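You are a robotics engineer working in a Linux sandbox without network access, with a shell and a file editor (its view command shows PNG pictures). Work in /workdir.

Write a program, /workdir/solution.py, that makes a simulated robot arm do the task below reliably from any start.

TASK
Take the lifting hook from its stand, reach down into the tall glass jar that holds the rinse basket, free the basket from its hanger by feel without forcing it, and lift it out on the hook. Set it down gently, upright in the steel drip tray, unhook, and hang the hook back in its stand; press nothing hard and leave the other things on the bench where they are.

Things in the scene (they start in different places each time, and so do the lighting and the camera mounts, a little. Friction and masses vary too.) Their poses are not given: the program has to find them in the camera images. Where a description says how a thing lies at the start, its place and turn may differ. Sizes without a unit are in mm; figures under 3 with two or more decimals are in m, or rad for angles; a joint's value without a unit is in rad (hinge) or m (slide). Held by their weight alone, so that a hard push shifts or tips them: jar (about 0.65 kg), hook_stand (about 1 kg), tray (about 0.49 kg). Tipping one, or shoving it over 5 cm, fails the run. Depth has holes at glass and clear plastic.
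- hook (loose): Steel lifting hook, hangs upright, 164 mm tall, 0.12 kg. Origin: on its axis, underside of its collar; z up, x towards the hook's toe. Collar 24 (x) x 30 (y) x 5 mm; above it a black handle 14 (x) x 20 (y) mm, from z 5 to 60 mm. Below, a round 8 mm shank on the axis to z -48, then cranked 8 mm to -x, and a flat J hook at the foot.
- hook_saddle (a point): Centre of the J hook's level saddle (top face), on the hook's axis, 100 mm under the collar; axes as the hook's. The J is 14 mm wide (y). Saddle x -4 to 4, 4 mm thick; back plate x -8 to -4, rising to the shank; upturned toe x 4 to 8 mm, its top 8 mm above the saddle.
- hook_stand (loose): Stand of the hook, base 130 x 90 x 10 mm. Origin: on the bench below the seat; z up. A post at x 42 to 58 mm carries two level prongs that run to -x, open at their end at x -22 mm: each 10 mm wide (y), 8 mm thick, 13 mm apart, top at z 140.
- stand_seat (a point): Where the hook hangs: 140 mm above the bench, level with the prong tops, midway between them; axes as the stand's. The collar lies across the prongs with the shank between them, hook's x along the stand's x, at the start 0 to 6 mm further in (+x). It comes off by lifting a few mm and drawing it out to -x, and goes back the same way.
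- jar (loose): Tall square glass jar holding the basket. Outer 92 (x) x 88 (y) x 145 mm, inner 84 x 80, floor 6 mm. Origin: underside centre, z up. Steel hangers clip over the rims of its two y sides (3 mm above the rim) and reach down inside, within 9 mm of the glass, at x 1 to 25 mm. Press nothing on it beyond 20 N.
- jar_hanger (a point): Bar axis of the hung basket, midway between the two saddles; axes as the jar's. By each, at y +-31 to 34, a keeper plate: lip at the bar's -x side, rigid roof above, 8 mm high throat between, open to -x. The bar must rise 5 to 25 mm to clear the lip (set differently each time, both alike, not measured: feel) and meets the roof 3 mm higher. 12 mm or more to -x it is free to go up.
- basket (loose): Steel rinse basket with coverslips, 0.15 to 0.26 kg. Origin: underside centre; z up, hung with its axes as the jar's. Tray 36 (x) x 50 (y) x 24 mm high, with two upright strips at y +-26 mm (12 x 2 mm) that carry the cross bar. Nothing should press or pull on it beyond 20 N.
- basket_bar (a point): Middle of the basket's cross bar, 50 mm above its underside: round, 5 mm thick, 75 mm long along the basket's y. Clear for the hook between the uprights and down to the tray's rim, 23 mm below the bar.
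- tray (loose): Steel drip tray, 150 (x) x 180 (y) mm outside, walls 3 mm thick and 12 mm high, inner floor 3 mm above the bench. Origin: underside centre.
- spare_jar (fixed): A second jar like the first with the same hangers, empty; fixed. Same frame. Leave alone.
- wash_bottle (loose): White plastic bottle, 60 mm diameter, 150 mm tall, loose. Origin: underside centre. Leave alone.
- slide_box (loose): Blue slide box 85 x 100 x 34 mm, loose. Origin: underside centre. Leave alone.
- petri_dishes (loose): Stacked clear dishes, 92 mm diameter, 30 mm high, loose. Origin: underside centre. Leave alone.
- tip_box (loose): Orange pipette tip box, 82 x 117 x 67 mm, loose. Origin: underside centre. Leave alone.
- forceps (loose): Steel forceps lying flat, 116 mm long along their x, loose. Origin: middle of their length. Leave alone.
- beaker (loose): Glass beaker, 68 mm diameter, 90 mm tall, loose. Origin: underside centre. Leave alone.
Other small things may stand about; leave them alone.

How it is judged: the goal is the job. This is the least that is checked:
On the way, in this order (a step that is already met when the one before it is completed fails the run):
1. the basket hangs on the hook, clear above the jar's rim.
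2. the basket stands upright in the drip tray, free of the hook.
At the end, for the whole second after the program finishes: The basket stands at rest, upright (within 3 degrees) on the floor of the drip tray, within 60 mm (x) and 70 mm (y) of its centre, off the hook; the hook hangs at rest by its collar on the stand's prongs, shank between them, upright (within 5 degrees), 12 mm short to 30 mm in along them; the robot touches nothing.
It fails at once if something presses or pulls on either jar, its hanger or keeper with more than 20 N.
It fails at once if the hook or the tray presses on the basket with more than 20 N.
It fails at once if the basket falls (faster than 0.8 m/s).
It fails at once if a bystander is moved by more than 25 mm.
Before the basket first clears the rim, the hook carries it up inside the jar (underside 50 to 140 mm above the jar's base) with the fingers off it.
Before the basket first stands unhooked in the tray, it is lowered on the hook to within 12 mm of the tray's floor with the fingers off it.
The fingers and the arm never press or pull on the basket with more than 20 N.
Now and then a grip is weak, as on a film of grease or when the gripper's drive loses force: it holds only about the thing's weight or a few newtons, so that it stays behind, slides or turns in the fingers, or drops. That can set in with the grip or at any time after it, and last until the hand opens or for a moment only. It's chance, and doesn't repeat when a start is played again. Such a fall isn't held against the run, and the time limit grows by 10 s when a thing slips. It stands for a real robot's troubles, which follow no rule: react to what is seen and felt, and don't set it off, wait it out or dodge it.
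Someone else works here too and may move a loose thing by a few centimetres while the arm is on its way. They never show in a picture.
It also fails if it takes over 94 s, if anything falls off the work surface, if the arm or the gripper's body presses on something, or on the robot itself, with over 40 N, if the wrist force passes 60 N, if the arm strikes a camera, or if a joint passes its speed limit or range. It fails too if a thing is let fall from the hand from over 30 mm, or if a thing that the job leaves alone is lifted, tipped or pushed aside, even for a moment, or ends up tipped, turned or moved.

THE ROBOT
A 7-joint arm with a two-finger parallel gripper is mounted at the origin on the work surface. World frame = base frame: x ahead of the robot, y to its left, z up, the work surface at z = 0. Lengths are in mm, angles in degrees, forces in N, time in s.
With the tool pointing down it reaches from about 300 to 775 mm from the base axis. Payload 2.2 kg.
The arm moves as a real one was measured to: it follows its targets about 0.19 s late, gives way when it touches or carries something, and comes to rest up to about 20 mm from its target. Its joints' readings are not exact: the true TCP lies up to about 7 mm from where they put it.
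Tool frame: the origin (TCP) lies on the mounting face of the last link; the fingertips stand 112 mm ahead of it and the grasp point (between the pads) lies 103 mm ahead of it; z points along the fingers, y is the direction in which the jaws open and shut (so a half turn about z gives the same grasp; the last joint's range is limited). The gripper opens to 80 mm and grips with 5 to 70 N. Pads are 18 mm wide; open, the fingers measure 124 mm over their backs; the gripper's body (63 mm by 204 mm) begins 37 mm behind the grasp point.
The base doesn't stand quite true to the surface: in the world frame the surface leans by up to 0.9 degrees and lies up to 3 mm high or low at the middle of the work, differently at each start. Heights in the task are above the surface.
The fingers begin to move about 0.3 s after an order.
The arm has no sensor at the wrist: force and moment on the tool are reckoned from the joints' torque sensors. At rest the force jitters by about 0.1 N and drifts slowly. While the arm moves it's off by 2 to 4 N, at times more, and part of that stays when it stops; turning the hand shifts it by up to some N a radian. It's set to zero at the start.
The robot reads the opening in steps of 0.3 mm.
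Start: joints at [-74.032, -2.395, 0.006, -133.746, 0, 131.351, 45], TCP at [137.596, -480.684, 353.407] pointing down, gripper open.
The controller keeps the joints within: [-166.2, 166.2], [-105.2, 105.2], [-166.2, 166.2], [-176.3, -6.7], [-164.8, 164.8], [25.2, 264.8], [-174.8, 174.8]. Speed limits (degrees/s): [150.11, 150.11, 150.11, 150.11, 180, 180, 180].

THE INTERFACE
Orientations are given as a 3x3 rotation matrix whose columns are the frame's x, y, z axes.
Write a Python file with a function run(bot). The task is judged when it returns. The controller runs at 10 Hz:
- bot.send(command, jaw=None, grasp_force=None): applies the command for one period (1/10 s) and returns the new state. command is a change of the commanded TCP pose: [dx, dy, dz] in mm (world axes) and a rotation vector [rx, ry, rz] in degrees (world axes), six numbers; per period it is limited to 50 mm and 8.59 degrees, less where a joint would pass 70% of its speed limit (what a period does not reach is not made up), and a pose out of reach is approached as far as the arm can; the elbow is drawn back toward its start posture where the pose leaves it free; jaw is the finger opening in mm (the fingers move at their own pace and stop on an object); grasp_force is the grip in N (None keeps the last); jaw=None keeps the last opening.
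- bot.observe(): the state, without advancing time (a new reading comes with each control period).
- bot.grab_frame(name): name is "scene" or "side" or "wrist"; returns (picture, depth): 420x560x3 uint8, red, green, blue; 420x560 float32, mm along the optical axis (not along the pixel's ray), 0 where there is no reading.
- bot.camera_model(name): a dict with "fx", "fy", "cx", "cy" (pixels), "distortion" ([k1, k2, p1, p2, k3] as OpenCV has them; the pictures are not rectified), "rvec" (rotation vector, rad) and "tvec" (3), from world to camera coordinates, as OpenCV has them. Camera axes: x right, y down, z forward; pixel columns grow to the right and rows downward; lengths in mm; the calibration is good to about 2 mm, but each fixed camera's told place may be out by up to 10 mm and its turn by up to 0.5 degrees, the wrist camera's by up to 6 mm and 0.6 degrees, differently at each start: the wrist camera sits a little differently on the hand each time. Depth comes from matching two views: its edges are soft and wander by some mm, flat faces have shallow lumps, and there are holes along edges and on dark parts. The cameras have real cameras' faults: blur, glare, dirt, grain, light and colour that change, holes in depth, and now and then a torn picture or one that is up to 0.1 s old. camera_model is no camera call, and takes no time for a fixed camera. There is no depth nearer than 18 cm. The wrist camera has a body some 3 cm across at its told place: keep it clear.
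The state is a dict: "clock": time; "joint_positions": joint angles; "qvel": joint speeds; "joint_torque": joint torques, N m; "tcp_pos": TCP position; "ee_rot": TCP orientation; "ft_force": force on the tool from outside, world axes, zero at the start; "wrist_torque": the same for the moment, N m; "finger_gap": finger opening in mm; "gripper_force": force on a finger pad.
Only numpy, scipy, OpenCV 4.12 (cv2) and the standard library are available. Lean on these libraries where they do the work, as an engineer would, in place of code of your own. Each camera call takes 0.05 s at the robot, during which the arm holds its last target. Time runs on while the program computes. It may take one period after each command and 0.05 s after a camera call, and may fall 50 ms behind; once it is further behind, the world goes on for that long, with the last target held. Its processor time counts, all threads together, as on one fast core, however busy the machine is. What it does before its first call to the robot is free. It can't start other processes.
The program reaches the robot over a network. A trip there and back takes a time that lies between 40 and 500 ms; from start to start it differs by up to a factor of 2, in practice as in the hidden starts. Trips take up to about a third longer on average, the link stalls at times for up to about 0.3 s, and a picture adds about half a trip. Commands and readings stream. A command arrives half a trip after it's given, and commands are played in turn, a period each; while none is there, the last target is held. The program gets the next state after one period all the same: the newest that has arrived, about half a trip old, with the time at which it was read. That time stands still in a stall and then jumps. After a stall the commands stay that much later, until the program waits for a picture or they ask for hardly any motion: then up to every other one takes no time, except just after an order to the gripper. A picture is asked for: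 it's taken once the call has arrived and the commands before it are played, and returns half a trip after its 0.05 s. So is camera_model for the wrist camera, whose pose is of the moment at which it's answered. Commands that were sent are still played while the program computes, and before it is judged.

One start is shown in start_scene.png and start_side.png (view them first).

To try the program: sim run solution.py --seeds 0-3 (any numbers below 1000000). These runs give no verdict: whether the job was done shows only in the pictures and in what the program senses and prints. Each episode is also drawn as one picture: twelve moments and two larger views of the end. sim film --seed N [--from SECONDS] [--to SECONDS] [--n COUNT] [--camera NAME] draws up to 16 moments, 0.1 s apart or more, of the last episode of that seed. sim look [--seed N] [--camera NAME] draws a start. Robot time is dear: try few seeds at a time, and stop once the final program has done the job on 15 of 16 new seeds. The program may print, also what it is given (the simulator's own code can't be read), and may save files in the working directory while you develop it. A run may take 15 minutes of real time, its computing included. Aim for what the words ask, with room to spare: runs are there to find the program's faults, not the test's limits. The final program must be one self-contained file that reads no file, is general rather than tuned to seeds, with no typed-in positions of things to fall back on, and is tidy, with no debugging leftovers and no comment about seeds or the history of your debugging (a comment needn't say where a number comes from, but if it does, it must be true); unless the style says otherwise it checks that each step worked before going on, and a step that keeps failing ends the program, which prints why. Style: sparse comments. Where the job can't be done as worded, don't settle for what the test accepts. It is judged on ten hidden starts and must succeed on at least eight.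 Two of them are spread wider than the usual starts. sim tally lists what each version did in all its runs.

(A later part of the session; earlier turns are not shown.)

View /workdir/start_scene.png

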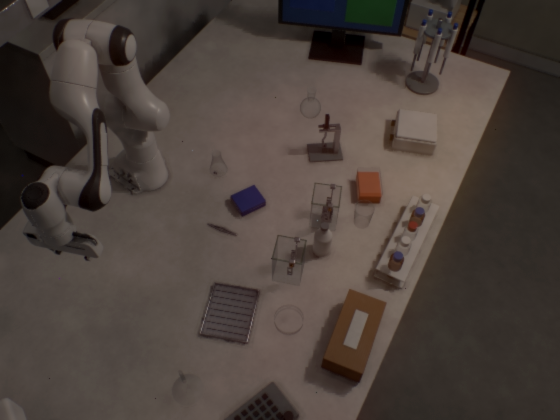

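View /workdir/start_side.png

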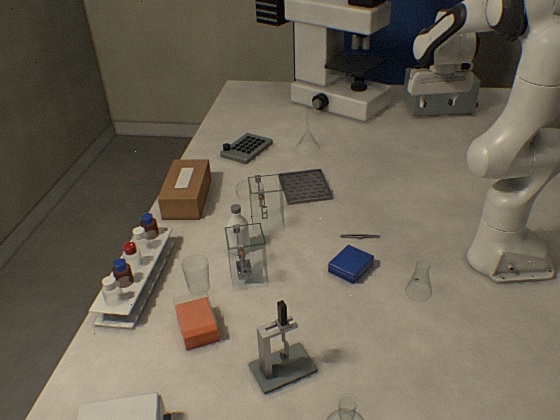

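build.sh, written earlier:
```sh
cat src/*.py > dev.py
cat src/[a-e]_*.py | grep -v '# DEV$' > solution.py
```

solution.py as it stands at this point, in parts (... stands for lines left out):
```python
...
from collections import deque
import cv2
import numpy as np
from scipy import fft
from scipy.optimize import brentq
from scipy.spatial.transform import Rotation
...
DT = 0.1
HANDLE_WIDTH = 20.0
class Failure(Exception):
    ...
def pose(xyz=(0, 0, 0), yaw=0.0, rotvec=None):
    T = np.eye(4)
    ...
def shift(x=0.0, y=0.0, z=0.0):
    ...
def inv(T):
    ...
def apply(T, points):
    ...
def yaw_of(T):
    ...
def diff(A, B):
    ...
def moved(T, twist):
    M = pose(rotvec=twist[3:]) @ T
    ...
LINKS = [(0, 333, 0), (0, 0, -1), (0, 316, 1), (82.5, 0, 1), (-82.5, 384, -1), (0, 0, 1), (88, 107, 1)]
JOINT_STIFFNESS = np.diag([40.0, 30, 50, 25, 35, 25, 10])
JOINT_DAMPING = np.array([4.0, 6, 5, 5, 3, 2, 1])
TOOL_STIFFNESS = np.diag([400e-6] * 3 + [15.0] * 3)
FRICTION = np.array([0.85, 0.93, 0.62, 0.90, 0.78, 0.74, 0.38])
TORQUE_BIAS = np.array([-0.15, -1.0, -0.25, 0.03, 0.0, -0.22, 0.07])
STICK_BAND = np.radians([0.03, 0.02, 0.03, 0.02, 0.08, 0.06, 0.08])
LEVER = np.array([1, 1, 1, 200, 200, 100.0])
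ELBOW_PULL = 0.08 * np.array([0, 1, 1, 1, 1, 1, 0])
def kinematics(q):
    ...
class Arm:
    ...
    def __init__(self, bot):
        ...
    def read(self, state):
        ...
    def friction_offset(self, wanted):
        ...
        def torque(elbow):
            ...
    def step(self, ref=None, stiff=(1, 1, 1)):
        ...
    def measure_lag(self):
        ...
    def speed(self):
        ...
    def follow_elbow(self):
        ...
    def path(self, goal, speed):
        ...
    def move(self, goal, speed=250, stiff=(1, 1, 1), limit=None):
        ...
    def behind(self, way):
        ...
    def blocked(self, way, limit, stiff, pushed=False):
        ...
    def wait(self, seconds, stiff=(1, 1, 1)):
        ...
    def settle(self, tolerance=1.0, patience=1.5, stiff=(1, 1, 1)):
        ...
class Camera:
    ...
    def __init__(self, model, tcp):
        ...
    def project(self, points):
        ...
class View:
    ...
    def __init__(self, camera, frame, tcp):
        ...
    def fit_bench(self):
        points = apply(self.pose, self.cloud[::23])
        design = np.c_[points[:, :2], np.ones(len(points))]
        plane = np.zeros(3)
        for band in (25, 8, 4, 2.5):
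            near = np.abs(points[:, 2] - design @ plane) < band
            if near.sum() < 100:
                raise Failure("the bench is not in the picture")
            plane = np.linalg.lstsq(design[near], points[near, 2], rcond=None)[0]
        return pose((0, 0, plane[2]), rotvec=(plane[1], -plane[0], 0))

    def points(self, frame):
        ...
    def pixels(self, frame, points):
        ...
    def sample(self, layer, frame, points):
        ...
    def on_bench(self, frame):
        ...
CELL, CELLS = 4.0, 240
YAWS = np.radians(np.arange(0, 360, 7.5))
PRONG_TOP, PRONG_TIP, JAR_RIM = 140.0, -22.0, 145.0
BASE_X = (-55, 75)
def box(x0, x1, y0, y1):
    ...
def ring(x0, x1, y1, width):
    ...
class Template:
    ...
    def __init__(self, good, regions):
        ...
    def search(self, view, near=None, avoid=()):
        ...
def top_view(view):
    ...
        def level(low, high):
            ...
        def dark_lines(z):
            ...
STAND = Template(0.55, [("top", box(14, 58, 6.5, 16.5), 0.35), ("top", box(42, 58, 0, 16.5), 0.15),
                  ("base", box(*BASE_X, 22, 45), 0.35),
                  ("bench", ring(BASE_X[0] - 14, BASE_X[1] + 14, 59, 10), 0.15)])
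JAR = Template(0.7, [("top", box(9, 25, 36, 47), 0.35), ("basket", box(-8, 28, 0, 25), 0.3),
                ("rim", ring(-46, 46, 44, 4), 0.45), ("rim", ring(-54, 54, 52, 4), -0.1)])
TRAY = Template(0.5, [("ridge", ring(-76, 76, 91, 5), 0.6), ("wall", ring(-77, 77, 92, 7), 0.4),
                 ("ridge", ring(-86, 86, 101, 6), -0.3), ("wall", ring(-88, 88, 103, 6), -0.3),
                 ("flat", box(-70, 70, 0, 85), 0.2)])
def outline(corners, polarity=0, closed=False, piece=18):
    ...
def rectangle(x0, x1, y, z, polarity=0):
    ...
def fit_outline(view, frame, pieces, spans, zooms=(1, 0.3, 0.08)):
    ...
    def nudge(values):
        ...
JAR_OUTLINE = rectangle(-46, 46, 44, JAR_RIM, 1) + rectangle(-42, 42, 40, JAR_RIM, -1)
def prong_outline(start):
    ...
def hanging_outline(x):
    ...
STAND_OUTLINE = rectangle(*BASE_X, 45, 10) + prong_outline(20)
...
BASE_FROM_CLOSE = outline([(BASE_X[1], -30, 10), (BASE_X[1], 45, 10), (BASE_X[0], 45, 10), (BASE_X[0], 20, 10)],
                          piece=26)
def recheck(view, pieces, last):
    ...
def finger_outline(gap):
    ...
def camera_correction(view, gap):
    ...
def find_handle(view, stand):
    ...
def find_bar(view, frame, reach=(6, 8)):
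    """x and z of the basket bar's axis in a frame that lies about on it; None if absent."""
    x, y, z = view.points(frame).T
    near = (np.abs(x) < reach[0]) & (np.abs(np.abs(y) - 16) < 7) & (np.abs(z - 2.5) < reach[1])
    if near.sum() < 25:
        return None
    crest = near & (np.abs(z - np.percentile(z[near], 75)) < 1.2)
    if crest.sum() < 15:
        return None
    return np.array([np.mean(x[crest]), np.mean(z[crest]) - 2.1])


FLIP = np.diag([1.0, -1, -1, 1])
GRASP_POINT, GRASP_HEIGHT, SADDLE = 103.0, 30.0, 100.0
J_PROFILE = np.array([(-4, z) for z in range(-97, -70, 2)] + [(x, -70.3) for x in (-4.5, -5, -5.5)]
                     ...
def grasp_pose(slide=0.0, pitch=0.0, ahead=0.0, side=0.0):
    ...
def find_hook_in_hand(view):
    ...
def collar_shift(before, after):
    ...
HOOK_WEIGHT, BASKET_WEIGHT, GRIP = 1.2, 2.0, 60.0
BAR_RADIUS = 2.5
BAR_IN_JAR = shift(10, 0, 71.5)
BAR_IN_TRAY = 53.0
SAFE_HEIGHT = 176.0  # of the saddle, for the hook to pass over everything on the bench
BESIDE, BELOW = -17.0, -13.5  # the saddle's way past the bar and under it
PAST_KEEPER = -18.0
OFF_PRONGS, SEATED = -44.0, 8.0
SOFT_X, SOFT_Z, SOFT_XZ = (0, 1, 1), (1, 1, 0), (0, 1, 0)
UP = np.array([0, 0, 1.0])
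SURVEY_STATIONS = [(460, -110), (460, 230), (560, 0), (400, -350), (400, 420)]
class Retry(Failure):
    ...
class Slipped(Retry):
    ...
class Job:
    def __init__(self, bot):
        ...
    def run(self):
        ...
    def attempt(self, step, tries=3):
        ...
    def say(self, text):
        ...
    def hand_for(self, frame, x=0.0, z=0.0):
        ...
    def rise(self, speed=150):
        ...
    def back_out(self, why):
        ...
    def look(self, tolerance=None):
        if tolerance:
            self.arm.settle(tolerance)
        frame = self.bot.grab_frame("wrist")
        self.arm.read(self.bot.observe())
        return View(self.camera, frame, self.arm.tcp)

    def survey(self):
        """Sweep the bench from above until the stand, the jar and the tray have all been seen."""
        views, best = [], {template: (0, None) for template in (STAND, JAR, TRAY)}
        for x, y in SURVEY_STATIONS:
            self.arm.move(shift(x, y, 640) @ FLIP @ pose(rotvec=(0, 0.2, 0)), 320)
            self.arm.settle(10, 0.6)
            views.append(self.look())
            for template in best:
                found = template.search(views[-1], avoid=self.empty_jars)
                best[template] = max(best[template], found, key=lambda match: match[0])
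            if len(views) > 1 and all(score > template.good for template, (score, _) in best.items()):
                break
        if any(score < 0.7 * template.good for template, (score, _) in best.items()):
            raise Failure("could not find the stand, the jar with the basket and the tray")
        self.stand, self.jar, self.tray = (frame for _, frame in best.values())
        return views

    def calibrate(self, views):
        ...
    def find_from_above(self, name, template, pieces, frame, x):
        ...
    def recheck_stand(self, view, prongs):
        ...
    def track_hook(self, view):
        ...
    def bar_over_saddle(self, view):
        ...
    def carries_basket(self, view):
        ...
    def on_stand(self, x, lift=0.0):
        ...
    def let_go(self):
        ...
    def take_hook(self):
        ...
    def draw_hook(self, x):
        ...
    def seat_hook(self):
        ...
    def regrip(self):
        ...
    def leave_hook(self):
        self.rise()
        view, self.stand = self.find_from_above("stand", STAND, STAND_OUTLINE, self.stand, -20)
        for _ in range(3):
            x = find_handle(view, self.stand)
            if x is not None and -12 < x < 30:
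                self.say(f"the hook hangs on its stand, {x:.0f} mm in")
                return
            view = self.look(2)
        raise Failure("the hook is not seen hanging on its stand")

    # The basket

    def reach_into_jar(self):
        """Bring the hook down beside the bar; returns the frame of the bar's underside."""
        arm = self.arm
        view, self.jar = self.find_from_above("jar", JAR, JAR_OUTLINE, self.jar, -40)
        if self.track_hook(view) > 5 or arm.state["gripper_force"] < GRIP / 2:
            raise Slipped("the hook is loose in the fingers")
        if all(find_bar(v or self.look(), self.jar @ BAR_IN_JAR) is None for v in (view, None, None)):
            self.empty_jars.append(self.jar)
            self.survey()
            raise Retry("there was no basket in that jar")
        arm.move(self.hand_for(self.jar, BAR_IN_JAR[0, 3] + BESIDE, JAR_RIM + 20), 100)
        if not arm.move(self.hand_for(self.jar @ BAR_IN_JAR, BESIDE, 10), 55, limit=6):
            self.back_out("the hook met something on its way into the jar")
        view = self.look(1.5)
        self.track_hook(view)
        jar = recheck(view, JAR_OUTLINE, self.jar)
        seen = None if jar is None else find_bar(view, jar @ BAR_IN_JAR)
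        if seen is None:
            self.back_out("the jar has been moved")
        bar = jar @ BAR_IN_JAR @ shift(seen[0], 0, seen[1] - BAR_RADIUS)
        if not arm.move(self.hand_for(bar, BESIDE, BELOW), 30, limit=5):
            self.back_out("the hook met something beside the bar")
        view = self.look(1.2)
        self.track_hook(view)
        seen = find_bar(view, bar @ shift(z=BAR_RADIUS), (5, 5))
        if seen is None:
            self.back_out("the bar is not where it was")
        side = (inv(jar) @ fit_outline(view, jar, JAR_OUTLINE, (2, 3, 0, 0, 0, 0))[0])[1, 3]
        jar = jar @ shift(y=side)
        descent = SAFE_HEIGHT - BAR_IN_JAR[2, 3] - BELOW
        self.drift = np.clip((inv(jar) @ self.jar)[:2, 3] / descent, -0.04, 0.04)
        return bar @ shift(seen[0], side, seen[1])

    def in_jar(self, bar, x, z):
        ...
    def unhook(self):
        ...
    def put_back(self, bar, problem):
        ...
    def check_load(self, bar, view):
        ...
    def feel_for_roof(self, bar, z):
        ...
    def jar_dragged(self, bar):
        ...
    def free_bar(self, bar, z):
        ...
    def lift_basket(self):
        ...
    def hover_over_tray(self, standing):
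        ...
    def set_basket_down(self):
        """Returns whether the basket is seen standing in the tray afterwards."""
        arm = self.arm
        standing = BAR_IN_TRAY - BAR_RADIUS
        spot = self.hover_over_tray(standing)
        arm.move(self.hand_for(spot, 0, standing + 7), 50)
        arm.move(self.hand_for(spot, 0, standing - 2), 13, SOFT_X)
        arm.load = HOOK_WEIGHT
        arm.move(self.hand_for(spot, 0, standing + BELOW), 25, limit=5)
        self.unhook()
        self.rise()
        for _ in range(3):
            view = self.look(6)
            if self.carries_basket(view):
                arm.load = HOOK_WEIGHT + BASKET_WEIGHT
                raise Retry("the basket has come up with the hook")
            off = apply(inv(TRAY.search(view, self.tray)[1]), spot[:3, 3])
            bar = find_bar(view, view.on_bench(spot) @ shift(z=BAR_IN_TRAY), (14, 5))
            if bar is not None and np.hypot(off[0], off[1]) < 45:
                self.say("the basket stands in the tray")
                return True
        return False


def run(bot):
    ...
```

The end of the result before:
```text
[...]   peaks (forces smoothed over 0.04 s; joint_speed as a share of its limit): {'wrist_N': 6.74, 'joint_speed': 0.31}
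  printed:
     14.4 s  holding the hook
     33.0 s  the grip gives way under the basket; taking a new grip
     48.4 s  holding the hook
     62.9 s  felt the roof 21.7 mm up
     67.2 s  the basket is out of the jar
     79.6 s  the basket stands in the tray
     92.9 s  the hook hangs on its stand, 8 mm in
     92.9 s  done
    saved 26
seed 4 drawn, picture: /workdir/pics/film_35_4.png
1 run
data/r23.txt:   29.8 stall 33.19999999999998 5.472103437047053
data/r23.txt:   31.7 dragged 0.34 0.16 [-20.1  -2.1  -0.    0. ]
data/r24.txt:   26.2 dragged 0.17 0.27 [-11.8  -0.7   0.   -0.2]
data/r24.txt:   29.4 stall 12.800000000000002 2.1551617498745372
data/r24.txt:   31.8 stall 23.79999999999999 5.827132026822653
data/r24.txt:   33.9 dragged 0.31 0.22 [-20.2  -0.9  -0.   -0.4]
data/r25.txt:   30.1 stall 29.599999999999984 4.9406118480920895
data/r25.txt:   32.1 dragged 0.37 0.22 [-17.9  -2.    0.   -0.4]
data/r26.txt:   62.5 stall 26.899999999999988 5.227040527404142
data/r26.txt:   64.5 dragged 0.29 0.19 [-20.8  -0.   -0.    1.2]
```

```bash
cd /workdir; python3 - <<'E'
s=open('src/e_task.py').read()
a=s.index('        frame = self.bot.grab_frame("wrist")');b=s.index("    def survey")
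s=s[:a]+'''        for _ in range(3):
            frame = self.bot.grab_frame("wrist")
            self.arm.read(self.bot.observe())
            PICS.append((TAG(), frame, self.arm.state, self.camera.mount.copy(), self.grasp.copy(), dict(stand=self.stand, jar=self.jar, tray=self.tray)))  # DEV
            view = View(self.camera, frame, self.arm.tcp)
            if view.bench is not None:
                return view
        raise Failure("the wrist camera does not show the bench")

'''+s[b:]
s=s.replace('''        if all(find_bar(v or self.look(), self.jar @ BAR_IN_JAR) is None for v in (view, None, None)):
''','''        hung = self.jar @ BAR_IN_JAR
        if find_bar(view, hung) is None and find_bar(self.look(), hung) is None:
''').replace("self.hand_for(self.jar @ BAR_IN_JAR, BESIDE, 10)","self.hand_for(hung, BESIDE, 10)")
open('src/e_task.py','w').write(s)
s=open('src/c_view.py').read()
s=s.replace('raise Failure("the bench is not in the picture")','return None');open('src/c_view.py','w').write(s)
E
sh build.sh; cat solution.py; awk 'length>115' solution.py
```

```text
"""Lift the rinse basket out of its jar with the hook, stand it in the tray, hang the hook up.

Lengths in mm, angles in rad, poses as 4x4 matrices in the robot's base frame.
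"""
from collections import deque

import cv2
import numpy as np
from scipy import fft
from scipy.optimize import brentq
from scipy.spatial.transform import Rotation

cv2.setNumThreads(1)

DT = 0.1
HANDLE_WIDTH = 20.0


class Failure(Exception):
    """A step did not work."""


def pose(xyz=(0, 0, 0), yaw=0.0, rotvec=None):
    T = np.eye(4)
    T[:3, :3] = cv2.Rodrigues(np.array((0, 0, yaw) if rotvec is None else rotvec, float))[0]
    T[:3, 3] = xyz
    return T


def shift(x=0.0, y=0.0, z=0.0):
    return pose((x, y, z))


def inv(T):
    return np.linalg.inv(T)


def apply(T, points):
    return np.asarray(points, float) @ T[:3, :3].T + T[:3, 3]


def yaw_of(T):
    return np.arctan2(T[1, 0], T[0, 0])


def diff(A, B):
    """Shift and rotation vector that take B to A."""
    return np.r_[A[:3, 3] - B[:3, 3], Rotation.from_matrix(A[:3, :3] @ B[:3, :3].T).as_rotvec()]


def moved(T, twist):
    M = pose(rotvec=twist[3:]) @ T
    M[:3, 3] = T[:3, 3] + twist[:3]
    return M


# ---------------------------------------------------------------- motion

LINKS = [(0, 333, 0), (0, 0, -1), (0, 316, 1), (82.5, 0, 1), (-82.5, 384, -1), (0, 0, 1), (88, 107, 1)]
JOINT_STIFFNESS = np.diag([40.0, 30, 50, 25, 35, 25, 10])
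JOINT_DAMPING = np.array([4.0, 6, 5, 5, 3, 2, 1])
TOOL_STIFFNESS = np.diag([400e-6] * 3 + [15.0] * 3)
FRICTION = np.array([0.85, 0.93, 0.62, 0.90, 0.78, 0.74, 0.38])
TORQUE_BIAS = np.array([-0.15, -1.0, -0.25, 0.03, 0.0, -0.22, 0.07])
STICK_BAND = np.radians([0.03, 0.02, 0.03, 0.02, 0.08, 0.06, 0.08])
LEVER = np.array([1, 1, 1, 200, 200, 100.0])
ELBOW_PULL = 0.08 * np.array([0, 1, 1, 1, 1, 1, 0])


def kinematics(q):
    """TCP pose and Jacobian."""
    T, axes, origins = np.eye(4), [], []
    for (a, d, sa), angle in zip(LINKS, q):
        c, s, ca = np.cos(angle), np.sin(angle), 1 - abs(sa)
        T = T @ np.array([[c, -s, 0, a], [s * ca, c * ca, -sa, -d * sa],
                          [s * sa, c * sa, ca, d * ca], [0, 0, 0, 1]])
        axes.append(T[:3, 2])
        origins.append(T[:3, 3])
    axes = np.array(axes)
    return T @ pose(yaw=-np.pi / 4), np.vstack([np.cross(axes, T[:3, 3] - origins).T, axes.T])


class Arm:
    """Follows a reference pose, offsetting the soft controller's target to cancel joint friction."""

    def __init__(self, bot):
        self.bot = bot
        self.read(bot.observe())
        self.q_rest = self.q.copy()
        self.q_target = self.q.copy()
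        self.ref = self.tcp.copy()
        self.target = self.tcp.copy()
        self.model = deque([self.tcp.copy()] * 10, maxlen=10)
        self.delay = 2.0
        self.trim = np.zeros(6)
        self.lag = np.zeros(6)
        self.load = 0.0
        self.jaw, self.grip = 80.0, 20.0
        self.holding = False
        self.fresh = True

    def read(self, state):
        self.state = state
        self.clock = state["clock"]
        self.q = np.radians(state["joint_positions"])
        self.tcp, self.jacobian = kinematics(self.q)

    def friction_offset(self, wanted):
        J = self.jacobian
        give = np.linalg.inv(JOINT_STIFFNESS + J.T @ TOOL_STIFFNESS @ J)
        null = np.linalg.svd(J)[2][-1]
        dq = np.linalg.pinv(J) @ wanted
        steady = TORQUE_BIAS + J[2] * self.load * 1e-3
        elbow_lag = null @ (self.q_target - self.q)

        def torque(elbow):
            return steady + FRICTION * np.clip((dq + elbow * null) / STICK_BAND, -1, 1)

        elbow = brentq(lambda e: null @ give @ torque(e) + e - elbow_lag, -2, 2, xtol=1e-6)
        return J @ give @ torque(elbow)

    def step(self, ref=None, stiff=(1, 1, 1)):
        """One period. Errors along the hand's axes that are not `stiff` are left to the arm's spring."""
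        if ref is not None:
            self.ref = ref
        advance = 0.55 * diff(self.ref, self.model[0])
        self.model.appendleft(moved(self.model[0], advance))
        travel = diff(self.model[0], self.model[4]) / (4 * DT)
        pace = np.linalg.norm(travel * LEVER)
        error = self.lag - travel * (travel * LEVER ** 2 @ self.lag) / (pace ** 2 + 4)
        error /= 1 + (pace / 60) ** 2
        gain = np.clip(error, -2 / LEVER, 2 / LEVER) * 0.17
        axes = self.ref[:3, :3]
        gain[:3] = axes @ (axes.T @ gain[:3] * stiff)
        self.trim = np.clip(self.trim + gain, -20 / LEVER, 20 / LEVER)
        offset = self.friction_offset(3 * advance + error)
        command = diff(moved(self.ref, offset + self.trim), self.target)
        command /= max(1, np.linalg.norm(command[:3]) / 49, np.linalg.norm(command[3:]) / 0.145)
        self.target = moved(self.target, command)
        self.follow_elbow()
        clock = self.clock
        self.read(self.bot.send(np.r_[command[:3], np.degrees(command[3:])],
                                jaw=self.jaw, grasp_force=self.grip))
        self.fresh = self.clock > clock
        if self.fresh:
            self.measure_lag()
        if self.holding and self.state["finger_gap"] < HANDLE_WIDTH - 6:
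            raise Failure("the hook has dropped out of the fingers")

    def measure_lag(self):
        """How far the hand is from where it should be by now, allowing for the link's delay."""
        k = int(self.delay)
        stride = diff(self.model[k], self.model[k + 1])
        self.lag = diff(self.model[k], self.tcp) - (self.delay - k) * stride
        length = stride[:3] @ stride[:3]
        if length > 25:
            late = np.clip(self.lag[:3] @ stride[:3] / length, -1, 1)
            self.delay = np.clip(self.delay + 0.12 * late, 0.5, 7.5)

    def speed(self):
        return np.linalg.norm(self.jacobian @ np.radians(self.state["qvel"]) * LEVER)

    def follow_elbow(self):
        """Track the controller's joint target, whose elbow drifts back to the start posture."""
        for pull in (ELBOW_PULL, 0):
            T, J = kinematics(self.q_target)
            drift = pull * (self.q_rest - self.q_target)
            self.q_target = self.q_target + drift + np.linalg.pinv(J) @ (diff(self.target, T) - J @ drift)

    def path(self, goal, speed):
        start, twist = self.ref, diff(goal, self.ref)
        distance = np.linalg.norm(twist[:3])
        seconds = max(distance / speed, np.linalg.norm(twist[3:]) / 0.8, np.sqrt(distance / 170))
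        n = max(1, int(np.ceil(seconds / DT)))
        return [moved(start, twist * t * t * (3 - 2 * t)) for t in np.arange(1, n + 1) / n]

    def move(self, goal, speed=250, stiff=(1, 1, 1), limit=None):
        """Go to the goal; with a limit, stop and return False when held back by more than that."""
        way = diff(goal, self.ref)[:3]
        way /= np.linalg.norm(way) + 1e-9
        force = self.state["ft_force"]
        for ref in self.path(goal, speed):
            self.step(ref, stiff)
            if limit and self.blocked(way, limit, stiff, (force - self.state["ft_force"]) @ way > 4):
                return False
        return True

    def behind(self, way):
        return diff(self.ref, self.tcp)[:3] @ way

    def blocked(self, way, limit, stiff, pushed=False):
        """True if the lag along `way` passes the limit and stays; lag from a stalled link goes away."""
        pace = np.linalg.norm(diff(self.model[2], self.model[3])[:3]) / DT
        if self.lag[:3] @ way < limit or not (pushed or self.speed() < 3 + 0.5 * pace):
            return False
        still = 0
        for waited in range(15):
            self.step(stiff=stiff)
            if not self.fresh:
                continue
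            if self.behind(way) < 0.8 * limit:
                return False
            still = still + 1 if self.speed() < 3 else 0
            if waited > self.delay + 2 and still > 2:
                break
        return True

    def wait(self, seconds, stiff=(1, 1, 1)):
        for _ in range(round(seconds / DT)):
            self.step(stiff=stiff)

    def settle(self, tolerance=1.0, patience=1.5, stiff=(1, 1, 1)):
        for _ in range(round(patience / DT)):
            self.step(stiff=stiff)
            off = diff(self.ref, self.tcp)
            off[:3] = self.ref[:3, :3].T @ off[:3] * stiff
            if self.fresh and np.linalg.norm(off * LEVER) < tolerance and self.speed() < 2 + 2 * tolerance:
                break


# ---------------------------------------------------------------- pictures

class Camera:
    """The wrist camera: lens, and its place on the hand."""

    def __init__(self, model, tcp):
        self.K = np.array([[model["fx"], 0, model["cx"]], [0, model["fy"], model["cy"]], [0, 0, 1]])
        self.distortion = np.array(model["distortion"], float)
        self.mount = inv(tcp) @ inv(pose(model["tvec"], rotvec=model["rvec"]))
        pixels = np.mgrid[:420, :560][::-1].reshape(2, -1).T.astype(np.float32)
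        flat = cv2.undistortPoints(pixels[:, None], self.K, self.distortion).reshape(420, 560, 2)
        self.rays = np.dstack([flat, np.ones((420, 560), np.float32)])

    def project(self, points):
        x, y = points[..., 0] / points[..., 2], points[..., 1] / points[..., 2]
        k1, k2, p1, p2, k3 = self.distortion
        r = x * x + y * y
        radial = 1 + r * (k1 + r * (k2 + r * k3))
        u = x * radial + 2 * p1 * x * y + p2 * (r + 2 * x * x)
        v = y * radial + p1 * (r + 2 * y * y) + 2 * p2 * x * y
        return np.stack([u, v], -1) * self.K[[0, 1], [0, 1]] + self.K[:2, 2]


class View:
    """One picture. `bench` is the frame of the work surface as it appears in this picture."""

    def __init__(self, camera, frame, tcp):
        self.camera, self.tcp = camera, tcp
        self.image, self.depth = frame
        self.pose = tcp @ camera.mount
        self.valid = self.depth > 0
        self.cloud = camera.rays[self.valid] * self.depth[self.valid, None]
        brightness = np.sqrt(self.image / np.float32(np.median(self.image[::8, ::8]) + 1))
        self.shade = cv2.GaussianBlur(2 * brightness, (0, 0), 0.7)
        self.bench = self.fit_bench()
        self.top = None

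    def fit_bench(self):
        points = apply(self.pose, self.cloud[::23])
        design = np.c_[points[:, :2], np.ones(len(points))]
        plane = np.zeros(3)
        for band in (25, 8, 4, 2.5):
            near = np.abs(points[:, 2] - design @ plane) < band
            if near.sum() < 100:
                return None
            plane = np.linalg.lstsq(design[near], points[near, 2], rcond=None)[0]
        return pose((0, 0, plane[2]), rotvec=(plane[1], -plane[0], 0))

    def points(self, frame):
        T = (inv(frame) @ self.pose).astype(np.float32)
        return self.cloud @ T[:3, :3].T + T[:3, 3]

    def pixels(self, frame, points):
        return self.camera.project(apply(inv(self.pose) @ frame, points))

    def sample(self, layer, frame, points):
        pixels = np.clip(self.pixels(frame, points), -1, 1000).astype(np.float32)
        return cv2.remap(layer, pixels, None, cv2.INTER_LINEAR, borderMode=cv2.BORDER_REPLICATE)

    def on_bench(self, frame):
        """The given frame, stood on the surface seen in this picture."""
        local = inv(self.bench) @ frame
        return self.bench @ pose((local[0, 3], local[1, 3], 0), yaw_of(local))


# ---------------------------------------------------------------- finding things

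CELL, CELLS = 4.0, 240
YAWS = np.radians(np.arange(0, 360, 7.5))
PRONG_TOP, PRONG_TIP, JAR_RIM = 140.0, -22.0, 145.0
BASE_X = (-55, 75)


def box(x0, x1, y0, y1):
    return lambda x, y: (x > x0) & (x < x1) & (np.abs(y) >= y0) & (np.abs(y) < y1)


def ring(x0, x1, y1, width):
    outer, inner = box(x0, x1, 0, y1), box(x0 + width, x1 - width, 0, y1 - width)
    return lambda x, y: outer(x, y) & ~inner(x, y)


class Template:
    """Weighted regions of a thing seen from above, each matched against one evidence map."""

    def __init__(self, good, regions):
        self.good = good
        fine = (np.arange(4 * 64) - 4 * 32 - 1.5) * CELL / 4
        X, Y = np.meshgrid(fine, fine, indexing="ij")
        self.spectra = {}
        for name, inside, weight in regions:
            kernels = np.zeros((len(YAWS), CELLS, CELLS), np.float32)
            for kernel, yaw in zip(kernels, YAWS):
                c, s = np.cos(yaw), np.sin(yaw)
                cover = inside(c * X + s * Y, c * Y - s * X).reshape(64, 4, 64, 4).sum((1, 3))
                kernel[:64, :64] = weight * cover / cover.sum()
            spectrum = np.conj(fft.rfft2(np.roll(kernels, -32, (1, 2))))
            self.spectra[name] = self.spectra.get(name, 0) + spectrum

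    def search(self, view, near=None, avoid=()):
        """Score and pose of the best match."""
        frame, xy, maps = top_view(view)
        scores = fft.irfft2(sum(s * maps[name] for name, s in self.spectra.items()))
        allowed = np.abs(xy).max(-1) < CELL * CELLS / 2 - 60
        if near is not None:
            allowed &= np.linalg.norm(xy - (inv(frame) @ near)[:2, 3], axis=-1) < 80
            scores[np.cos(YAWS - yaw_of(near)) < 0.8] = 0
        for other in avoid:
            allowed &= np.linalg.norm(xy - (inv(frame) @ other)[:2, 3], axis=-1) > 70
        k, i, j = np.unravel_index((scores * allowed).argmax(), scores.shape)
        return float(scores[k, i, j] * allowed[i, j]), frame @ pose((*xy[i, j], 0), YAWS[k])


def top_view(view):
    """Evidence maps, as spectra, on a grid that lies on the bench under the camera."""
    if view.top is None:
        frame = view.on_bench(shift(*view.pose[:3, 3]))
        xy = (np.mgrid[:CELLS, :CELLS].transpose(1, 2, 0) - CELLS // 2) * CELL
        points = view.points(frame)
        ij = np.rint(points[:, :2] / CELL).astype(int) + CELLS // 2
        keep = (ij.min(1) >= 0) & (ij.max(1) < CELLS)
        height = np.full(CELLS * CELLS, -99, np.float32)
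        np.maximum.at(height, ij[keep, 0] * CELLS + ij[keep, 1], points[keep, 2])
        height = height.reshape(CELLS, CELLS)
        seen = height > -20

        def level(low, high):
            return np.where((height > low) & (height < high), 1, -0.5) * seen

        def dark_lines(z):
            grid = np.dstack([xy, np.full((CELLS, CELLS), z)])
            grey = view.sample(view.shade, frame, grid).mean(-1)
            return np.clip(cv2.morphologyEx(grey, cv2.MORPH_BLACKHAT, np.ones((3, 3))) / 0.15, 0, 1)

        low = np.where(seen & (height < 16), height, 0).astype(np.float32)
        maps = {"bench": level(-5, 5), "base": level(6, 15), "basket": level(18, 80), "top": level(133, 153),
                "ridge": np.clip((low - cv2.medianBlur(low, 5)) / 3, 0, 1), "flat": level(-5, 15),
                "rim": dark_lines(JAR_RIM), "wall": dark_lines(8)}
        view.top = frame, xy, {k: fft.rfft2(m.astype(np.float32)) for k, m in maps.items()}
    return view.top


STAND = Template(0.55, [("top", box(14, 58, 6.5, 16.5), 0.35), ("top", box(42, 58, 0, 16.5), 0.15),
                  ("base", box(*BASE_X, 22, 45), 0.35),
                  ("bench", ring(BASE_X[0] - 14, BASE_X[1] + 14, 59, 10), 0.15)])
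< truncated lines 366-668 >
...> 0.7 * template.good:
                last = frame
                frame, quality = fit_outline(view, found, pieces, (5.5, 5.5, 0, 0, 0, 0.1))
                if quality > 0.2 and np.linalg.norm(diff(frame, last)[:2]) < 45:
                    return view, frame
        raise Failure(f"the {name} is not to be found where it was")

    def recheck_stand(self, view, prongs):
        stand = recheck(view, BASE_FROM_CLOSE + prongs, self.stand)
        if stand is None:
            self.back_out("the stand has been moved")
        self.stand = fit_outline(view, stand, prongs, (2, 2, 0, 0, 0, 0))[0]

    def track_hook(self, view):
        """Update the grasp from the picture; returns how far the hook has slipped since last seen.

        A small offset at first sight is just where the pads closed; any later one is a turn in them.
        """
        found = find_hook_in_hand(view)
        if found is None:
            return 0.0
        slide, pitch, side = found
        length = SADDLE + GRASP_HEIGHT + slide
        if self.offset is None:
            self.offset = np.array([np.clip(-pitch * length, -6, 6), 0])
            self.grasp = grasp_pose(0, 0, *self.offset)
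        if side is not None:
            self.offset[1] = side
        before, self.grasp = self.grasp, grasp_pose(slide, pitch + self.offset[0] / length, *self.offset)
        slip = apply(inv(self.grasp) - inv(before), (0, 0, -SADDLE))
        return np.hypot(slip[0], slip[2])

    def bar_over_saddle(self, view):
        """The bar's x and z from the saddle; None if it is not near."""
        bar = find_bar(view, view.tcp @ inv(self.grasp) @ shift(z=9 - SADDLE), (9, 14))
        return None if bar is None else bar + (0, 9)

    def carries_basket(self, view):
        bar = self.bar_over_saddle(view)
        return bar is not None and abs(bar[0]) < 4 and bar[1] < 6.5

    # The hook

    def on_stand(self, x, lift=0.0):
        return self.stand @ shift(x, 0, PRONG_TOP + lift) @ self.grasp

    def let_go(self):
        self.arm.holding = False
        self.arm.jaw, self.arm.load = 80.0, 0.0
        for _ in range(20):
            self.arm.step(stiff=SOFT_Z)
            if self.arm.state["finger_gap"] > HANDLE_WIDTH + 15:
                self.grasp, self.offset = grasp_pose(), None
                return
        raise Failure("the fingers do not open")

    def take_hook(self):
        view, self.stand = self.find_from_above("stand", STAND, STAND_OUTLINE, self.stand, -20)
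        x = find_handle(view, self.stand)
        if x is None:
            raise Retry("no hook is seen on the stand")
        if not self.arm.move(self.on_stand(x), 110, limit=10):
            self.back_out("something is in the way of the fingers")
        self.recheck_stand(self.look(1.5), hanging_outline(x))
        self.draw_hook(x)

    def draw_hook(self, x):
        """Close on the handle, prove the grip while still over the prongs, and draw the hook out."""
        arm = self.arm
        arm.jaw = HANDLE_WIDTH + 14
        arm.move(self.on_stand(x), 30)
        arm.settle(0.8, 0.5)
        arm.jaw, arm.grip = HANDLE_WIDTH - 12, GRIP
        for _ in range(15):
            arm.step()
            if arm.state["gripper_force"] > GRIP / 2:
                break
        arm.step()
        gripped = self.look()
        if abs(arm.state["finger_gap"] - HANDLE_WIDTH) > 2.5 or arm.state["gripper_force"] < GRIP / 2:
            self.let_go()
            self.back_out("the fingers have no firm hold of the handle")
        arm.load = HOOK_WEIGHT
        arm.move(self.on_stand(x, 8), 30)
        slid = collar_shift(gripped, self.look(2))
        if slid > 2 or arm.state["gripper_force"] < GRIP / 2:
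            arm.move(self.on_stand(x), 30, SOFT_Z)
            arm.wait(0.2, SOFT_Z)
            self.let_go()
            self.back_out("the grip is too weak to lift the hook")
        arm.holding = True
        if not arm.move(self.on_stand(OFF_PRONGS, 8), 70, limit=7):
            raise Failure("the hook is caught on the stand")
        self.rise()
        self.say("holding the hook")

    def seat_hook(self):
        arm = self.arm
        view, self.stand = self.find_from_above("stand", STAND, STAND_OUTLINE, self.stand, OFF_PRONGS)
        self.track_hook(view)
        if not arm.move(self.on_stand(OFF_PRONGS, 7), 100, limit=10):
            self.back_out("something is in the way of the hook")
        self.recheck_stand(self.look(1.5), prong_outline(PRONG_TIP))
        arm.move(self.on_stand(OFF_PRONGS + 8, 7), 40)
        arm.settle(1.0, 0.5)
        if not arm.move(self.on_stand(SEATED, 7), 40, limit=5):
            arm.move(self.on_stand(OFF_PRONGS, 7), 50)
            self.back_out("the shank does not go in between the prongs")
        for lift in np.arange(6, -16, -1.0):
            arm.step(self.on_stand(SEATED, lift), SOFT_Z)
            if lift < 2 and arm.blocked(-UP, 2.2, SOFT_Z):
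                break
        arm.move(self.on_stand(SEATED, lift + arm.behind(-UP) - 1), 30, SOFT_Z)
        self.let_go()

    def regrip(self):
        self.attempt(self.seat_hook)
        try:
            self.draw_hook(SEATED)
        except Retry as problem:
            self.say(problem)
            self.attempt(self.take_hook)

    def leave_hook(self):
        self.rise()
        view, self.stand = self.find_from_above("stand", STAND, STAND_OUTLINE, self.stand, -20)
        for _ in range(3):
            x = find_handle(view, self.stand)
            if x is not None and -12 < x < 30:
                self.say(f"the hook hangs on its stand, {x:.0f} mm in")
                return
            view = self.look(2)
        raise Failure("the hook is not seen hanging on its stand")

    # The basket

    def reach_into_jar(self):
        """Bring the hook down beside the bar; returns the frame of the bar's underside."""
        arm = self.arm
        view, self.jar = self.find_from_above("jar", JAR, JAR_OUTLINE, self.jar, -40)
        if self.track_hook(view) > 5 or arm.state["gripper_force"] < GRIP / 2:
            raise Slipped("the hook is loose in the fingers")
        hung = self.jar @ BAR_IN_JAR
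        if find_bar(view, hung) is None and find_bar(self.look(), hung) is None:
            self.empty_jars.append(self.jar)
            self.survey()
            raise Retry("there was no basket in that jar")
        arm.move(self.hand_for(self.jar, BAR_IN_JAR[0, 3] + BESIDE, JAR_RIM + 20), 100)
        if not arm.move(self.hand_for(hung, BESIDE, 10), 55, limit=6):
            self.back_out("the hook met something on its way into the jar")
        view = self.look(1.5)
        self.track_hook(view)
        jar = recheck(view, JAR_OUTLINE, self.jar)
        seen = None if jar is None else find_bar(view, jar @ BAR_IN_JAR)
        if seen is None:
            self.back_out("the jar has been moved")
        bar = jar @ BAR_IN_JAR @ shift(seen[0], 0, seen[1] - BAR_RADIUS)
        if not arm.move(self.hand_for(bar, BESIDE, BELOW), 30, limit=5):
            self.back_out("the hook met something beside the bar")
        view = self.look(1.2)
        self.track_hook(view)
        seen = find_bar(view, bar @ shift(z=BAR_RADIUS), (5, 5))
        if seen is None:
            self.back_out("the bar is not where it was")
        side = (inv(jar) @ fit_outline(view, jar, JAR_OUTLINE, (2, 3, 0, 0, 0, 0))[0])[1, 3]
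        jar = jar @ shift(y=side)
        descent = SAFE_HEIGHT - BAR_IN_JAR[2, 3] - BELOW
        self.drift = np.clip((inv(jar) @ self.jar)[:2, 3] / descent, -0.04, 0.04)
        return bar @ shift(seen[0], side, seen[1])

    def in_jar(self, bar, x, z):
        """As hand_for, retracing the sideways drift that the hand showed on its way down."""
        return self.hand_for(bar @ shift(*self.drift * (z - BELOW)), x, z)

    def unhook(self):
        """With the basket set down, see that the toe is under the bar and draw it out."""
        arm = self.arm
        for _ in range(4):
            view = self.look(1.5)
            self.track_hook(view)
            bar = self.bar_over_saddle(view)
            if bar is not None:
                too_high = BAR_RADIUS - BELOW - bar[1]
                if abs(too_high) < 2.5:
                    break
                arm.move(shift(z=-too_high) @ arm.ref, 20, limit=5)
        else:
            raise Failure("the bar does not come free of the hook")
        arm.move(arm.ref @ inv(self.grasp) @ shift(bar[0] + BESIDE) @ self.grasp, 30)
        arm.settle(2.5, 0.8)

    def put_back(self, bar, problem):
        """Lower the bar along the hanger's back, unhook, leave the jar and raise the problem."""
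        arm = self.arm
        height = apply(inv(bar) @ arm.tcp @ inv(self.grasp), (0, 0, -SADDLE))[2] - 1
        arm.move(self.in_jar(bar, 2, height), 15, SOFT_XZ)
        arm.wait(0.3, SOFT_XZ)
        arm.move(self.in_jar(bar, 2, -2), 25, SOFT_X, limit=6)
        arm.load = HOOK_WEIGHT
        arm.move(self.in_jar(bar, 0, BELOW), 25, SOFT_X, limit=5)
        self.unhook()
        self.rise(100)
        raise problem

    def check_load(self, bar, view):
        if self.track_hook(view) > 2.5 or self.arm.state["gripper_force"] < GRIP / 2:
            self.put_back(bar, Slipped("the grip gives way under the basket"))
        if not self.carries_basket(view) and not self.carries_basket(self.look()):
            self.put_back(bar, Retry("the bar is not on the saddle"))

    def feel_for_roof(self, bar, z):
        """Raise the bar until the keeper's roof holds it back; returns how far it has risen."""
        arm = self.arm
        checked, limit = z, 2.3
        while z < 37:
            z += 0.9
            arm.step(self.in_jar(bar, 0, z), SOFT_Z)
            if arm.blocked(UP, limit, SOFT_Z):
                behind = arm.behind(UP)
                if behind > limit + 1.5:
                    return z - behind
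                z += 2
                arm.step(self.in_jar(bar, 0, z), SOFT_Z)
                arm.wait(0.8, SOFT_Z)
                if arm.behind(UP) > behind + 1.3:
                    return z - arm.behind(UP)
                limit = behind + 1.5
            if z > checked + 17:
                checked = z
                self.check_load(bar, self.look())
        self.check_load(bar, self.look())
        self.put_back(bar, Retry("no roof was felt over the bar"))

    def jar_dragged(self, bar):
        """How far the jar has come along with the bar, if it has."""
        view = self.look()
        jar = bar @ shift(z=BAR_RADIUS) @ inv(BAR_IN_JAR)
        _, in_place = fit_outline(view, jar, JAR_OUTLINE, (3.5, 4, 0, 0, 0, 0.02))
        seen, dragged = fit_outline(view, jar @ shift(-13), JAR_OUTLINE, (6, 4, 0, 0, 0, 0.06))
        return (inv(jar) @ seen)[0, 3] if dragged > 1.1 * in_place else 0.0

    def free_bar(self, bar, z):
        """Up to the roof, out through the throat and up past the keeper; returns the bar's frame."""
        arm = self.arm
        for _ in range(2):
            z = self.feel_for_roof(bar, z)
            arm.move(self.in_jar(bar, 0, z + 0.3), 30, SOFT_Z)
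            self.check_load(bar, self.look())
            self.say(f"felt the roof {z:.1f} mm up")
            slid = arm.move(self.in_jar(bar, PAST_KEEPER, z + 0.3), 15, SOFT_XZ, limit=5)
            arm.settle(1.5, 0.5, SOFT_Z)
            dragged = self.jar_dragged(bar)
            if slid and not dragged:
                if arm.move(self.in_jar(bar, PAST_KEEPER, z + 14), 22, limit=4):
                    return bar
                arm.move(self.in_jar(bar, PAST_KEEPER, z - 1.2), 20)
                arm.settle(0.7)
            self.say("the bar is still in the keeper")
            bar, self.jar = bar @ shift(dragged), self.jar @ shift(dragged)
            arm.move(self.in_jar(bar, 0, z - 1.2), 15, SOFT_X, limit=5)
            arm.settle(0.7)
        self.put_back(bar, Retry("the bar does not pass the keeper's throat"))

    def lift_basket(self):
        arm = self.arm
        bar = self.reach_into_jar()
        arm.move(self.in_jar(bar, 0.4, BELOW), 25, SOFT_X)
        arm.settle(1.0, 0.4, SOFT_X)
        arm.move(self.in_jar(bar, 0.4, -2), 20, SOFT_X)
        arm.load = HOOK_WEIGHT + BASKET_WEIGHT
        z = 3.5
        arm.move(self.in_jar(bar, 0, z), 15)
        arm.wait(0.4)
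        self.check_load(bar, self.look(0.7))
        bar = self.free_bar(bar, z)
        if not arm.move(self.in_jar(bar, PAST_KEEPER, 162), 75, limit=7):
            raise Failure("the basket is caught on its way out of the jar")
        for tolerance in (None, 2, 2):
            view = self.look(tolerance)
            self.track_hook(view)
            if self.carries_basket(view):
                self.say("the basket is out of the jar")
                return
        raise Failure("the basket is not on the hook above the jar")

    def hover_over_tray(self, standing):
        """Come down until the basket is just over the tray's middle; returns that spot."""
        arm = self.arm
        spot = pose(self.tray[:3, 3], np.arctan2(self.tray[1, 3], self.tray[0, 3]) / 2)
        arm.move(self.hand_for(spot, -20, standing + SAFE_HEIGHT), 220)
        low = False
        for _ in range(5):
            view = self.look(3)
            self.track_hook(view)
            score, tray = TRAY.search(view, self.tray)
            if score < 0.7 * TRAY.good:
                continue
            self.tray = tray
            if low and np.linalg.norm(diff(tray, spot)[:2]) < 14:
                return view.on_bench(spot)
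            spot, low = view.on_bench(pose(tray[:3, 3], yaw_of(spot))), True
            if not arm.move(self.hand_for(spot, 0, standing + 30), 110, limit=10):
                raise Failure("the basket met something over the tray")
        raise Failure("the tray is not to be found where it was")

    def set_basket_down(self):
        """Returns whether the basket is seen standing in the tray afterwards."""
        arm = self.arm
        standing = BAR_IN_TRAY - BAR_RADIUS
        spot = self.hover_over_tray(standing)
        arm.move(self.hand_for(spot, 0, standing + 7), 50)
        arm.move(self.hand_for(spot, 0, standing - 2), 13, SOFT_X)
        arm.load = HOOK_WEIGHT
        arm.move(self.hand_for(spot, 0, standing + BELOW), 25, limit=5)
        self.unhook()
        self.rise()
        for _ in range(3):
            view = self.look(6)
            if self.carries_basket(view):
                arm.load = HOOK_WEIGHT + BASKET_WEIGHT
                raise Retry("the basket has come up with the hook")
            off = apply(inv(TRAY.search(view, self.tray)[1]), spot[:3, 3])
            bar = find_bar(view, view.on_bench(spot) @ shift(z=BAR_IN_TRAY), (14, 5))
            if bar is not None and np.hypot(off[0], off[1]) < 45:
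                self.say("the basket stands in the tray")
                return True
        return False


def run(bot):
    try:
        Job(bot).run()
    except Failure as why:
        print(f"Stopped: {why}.")
```

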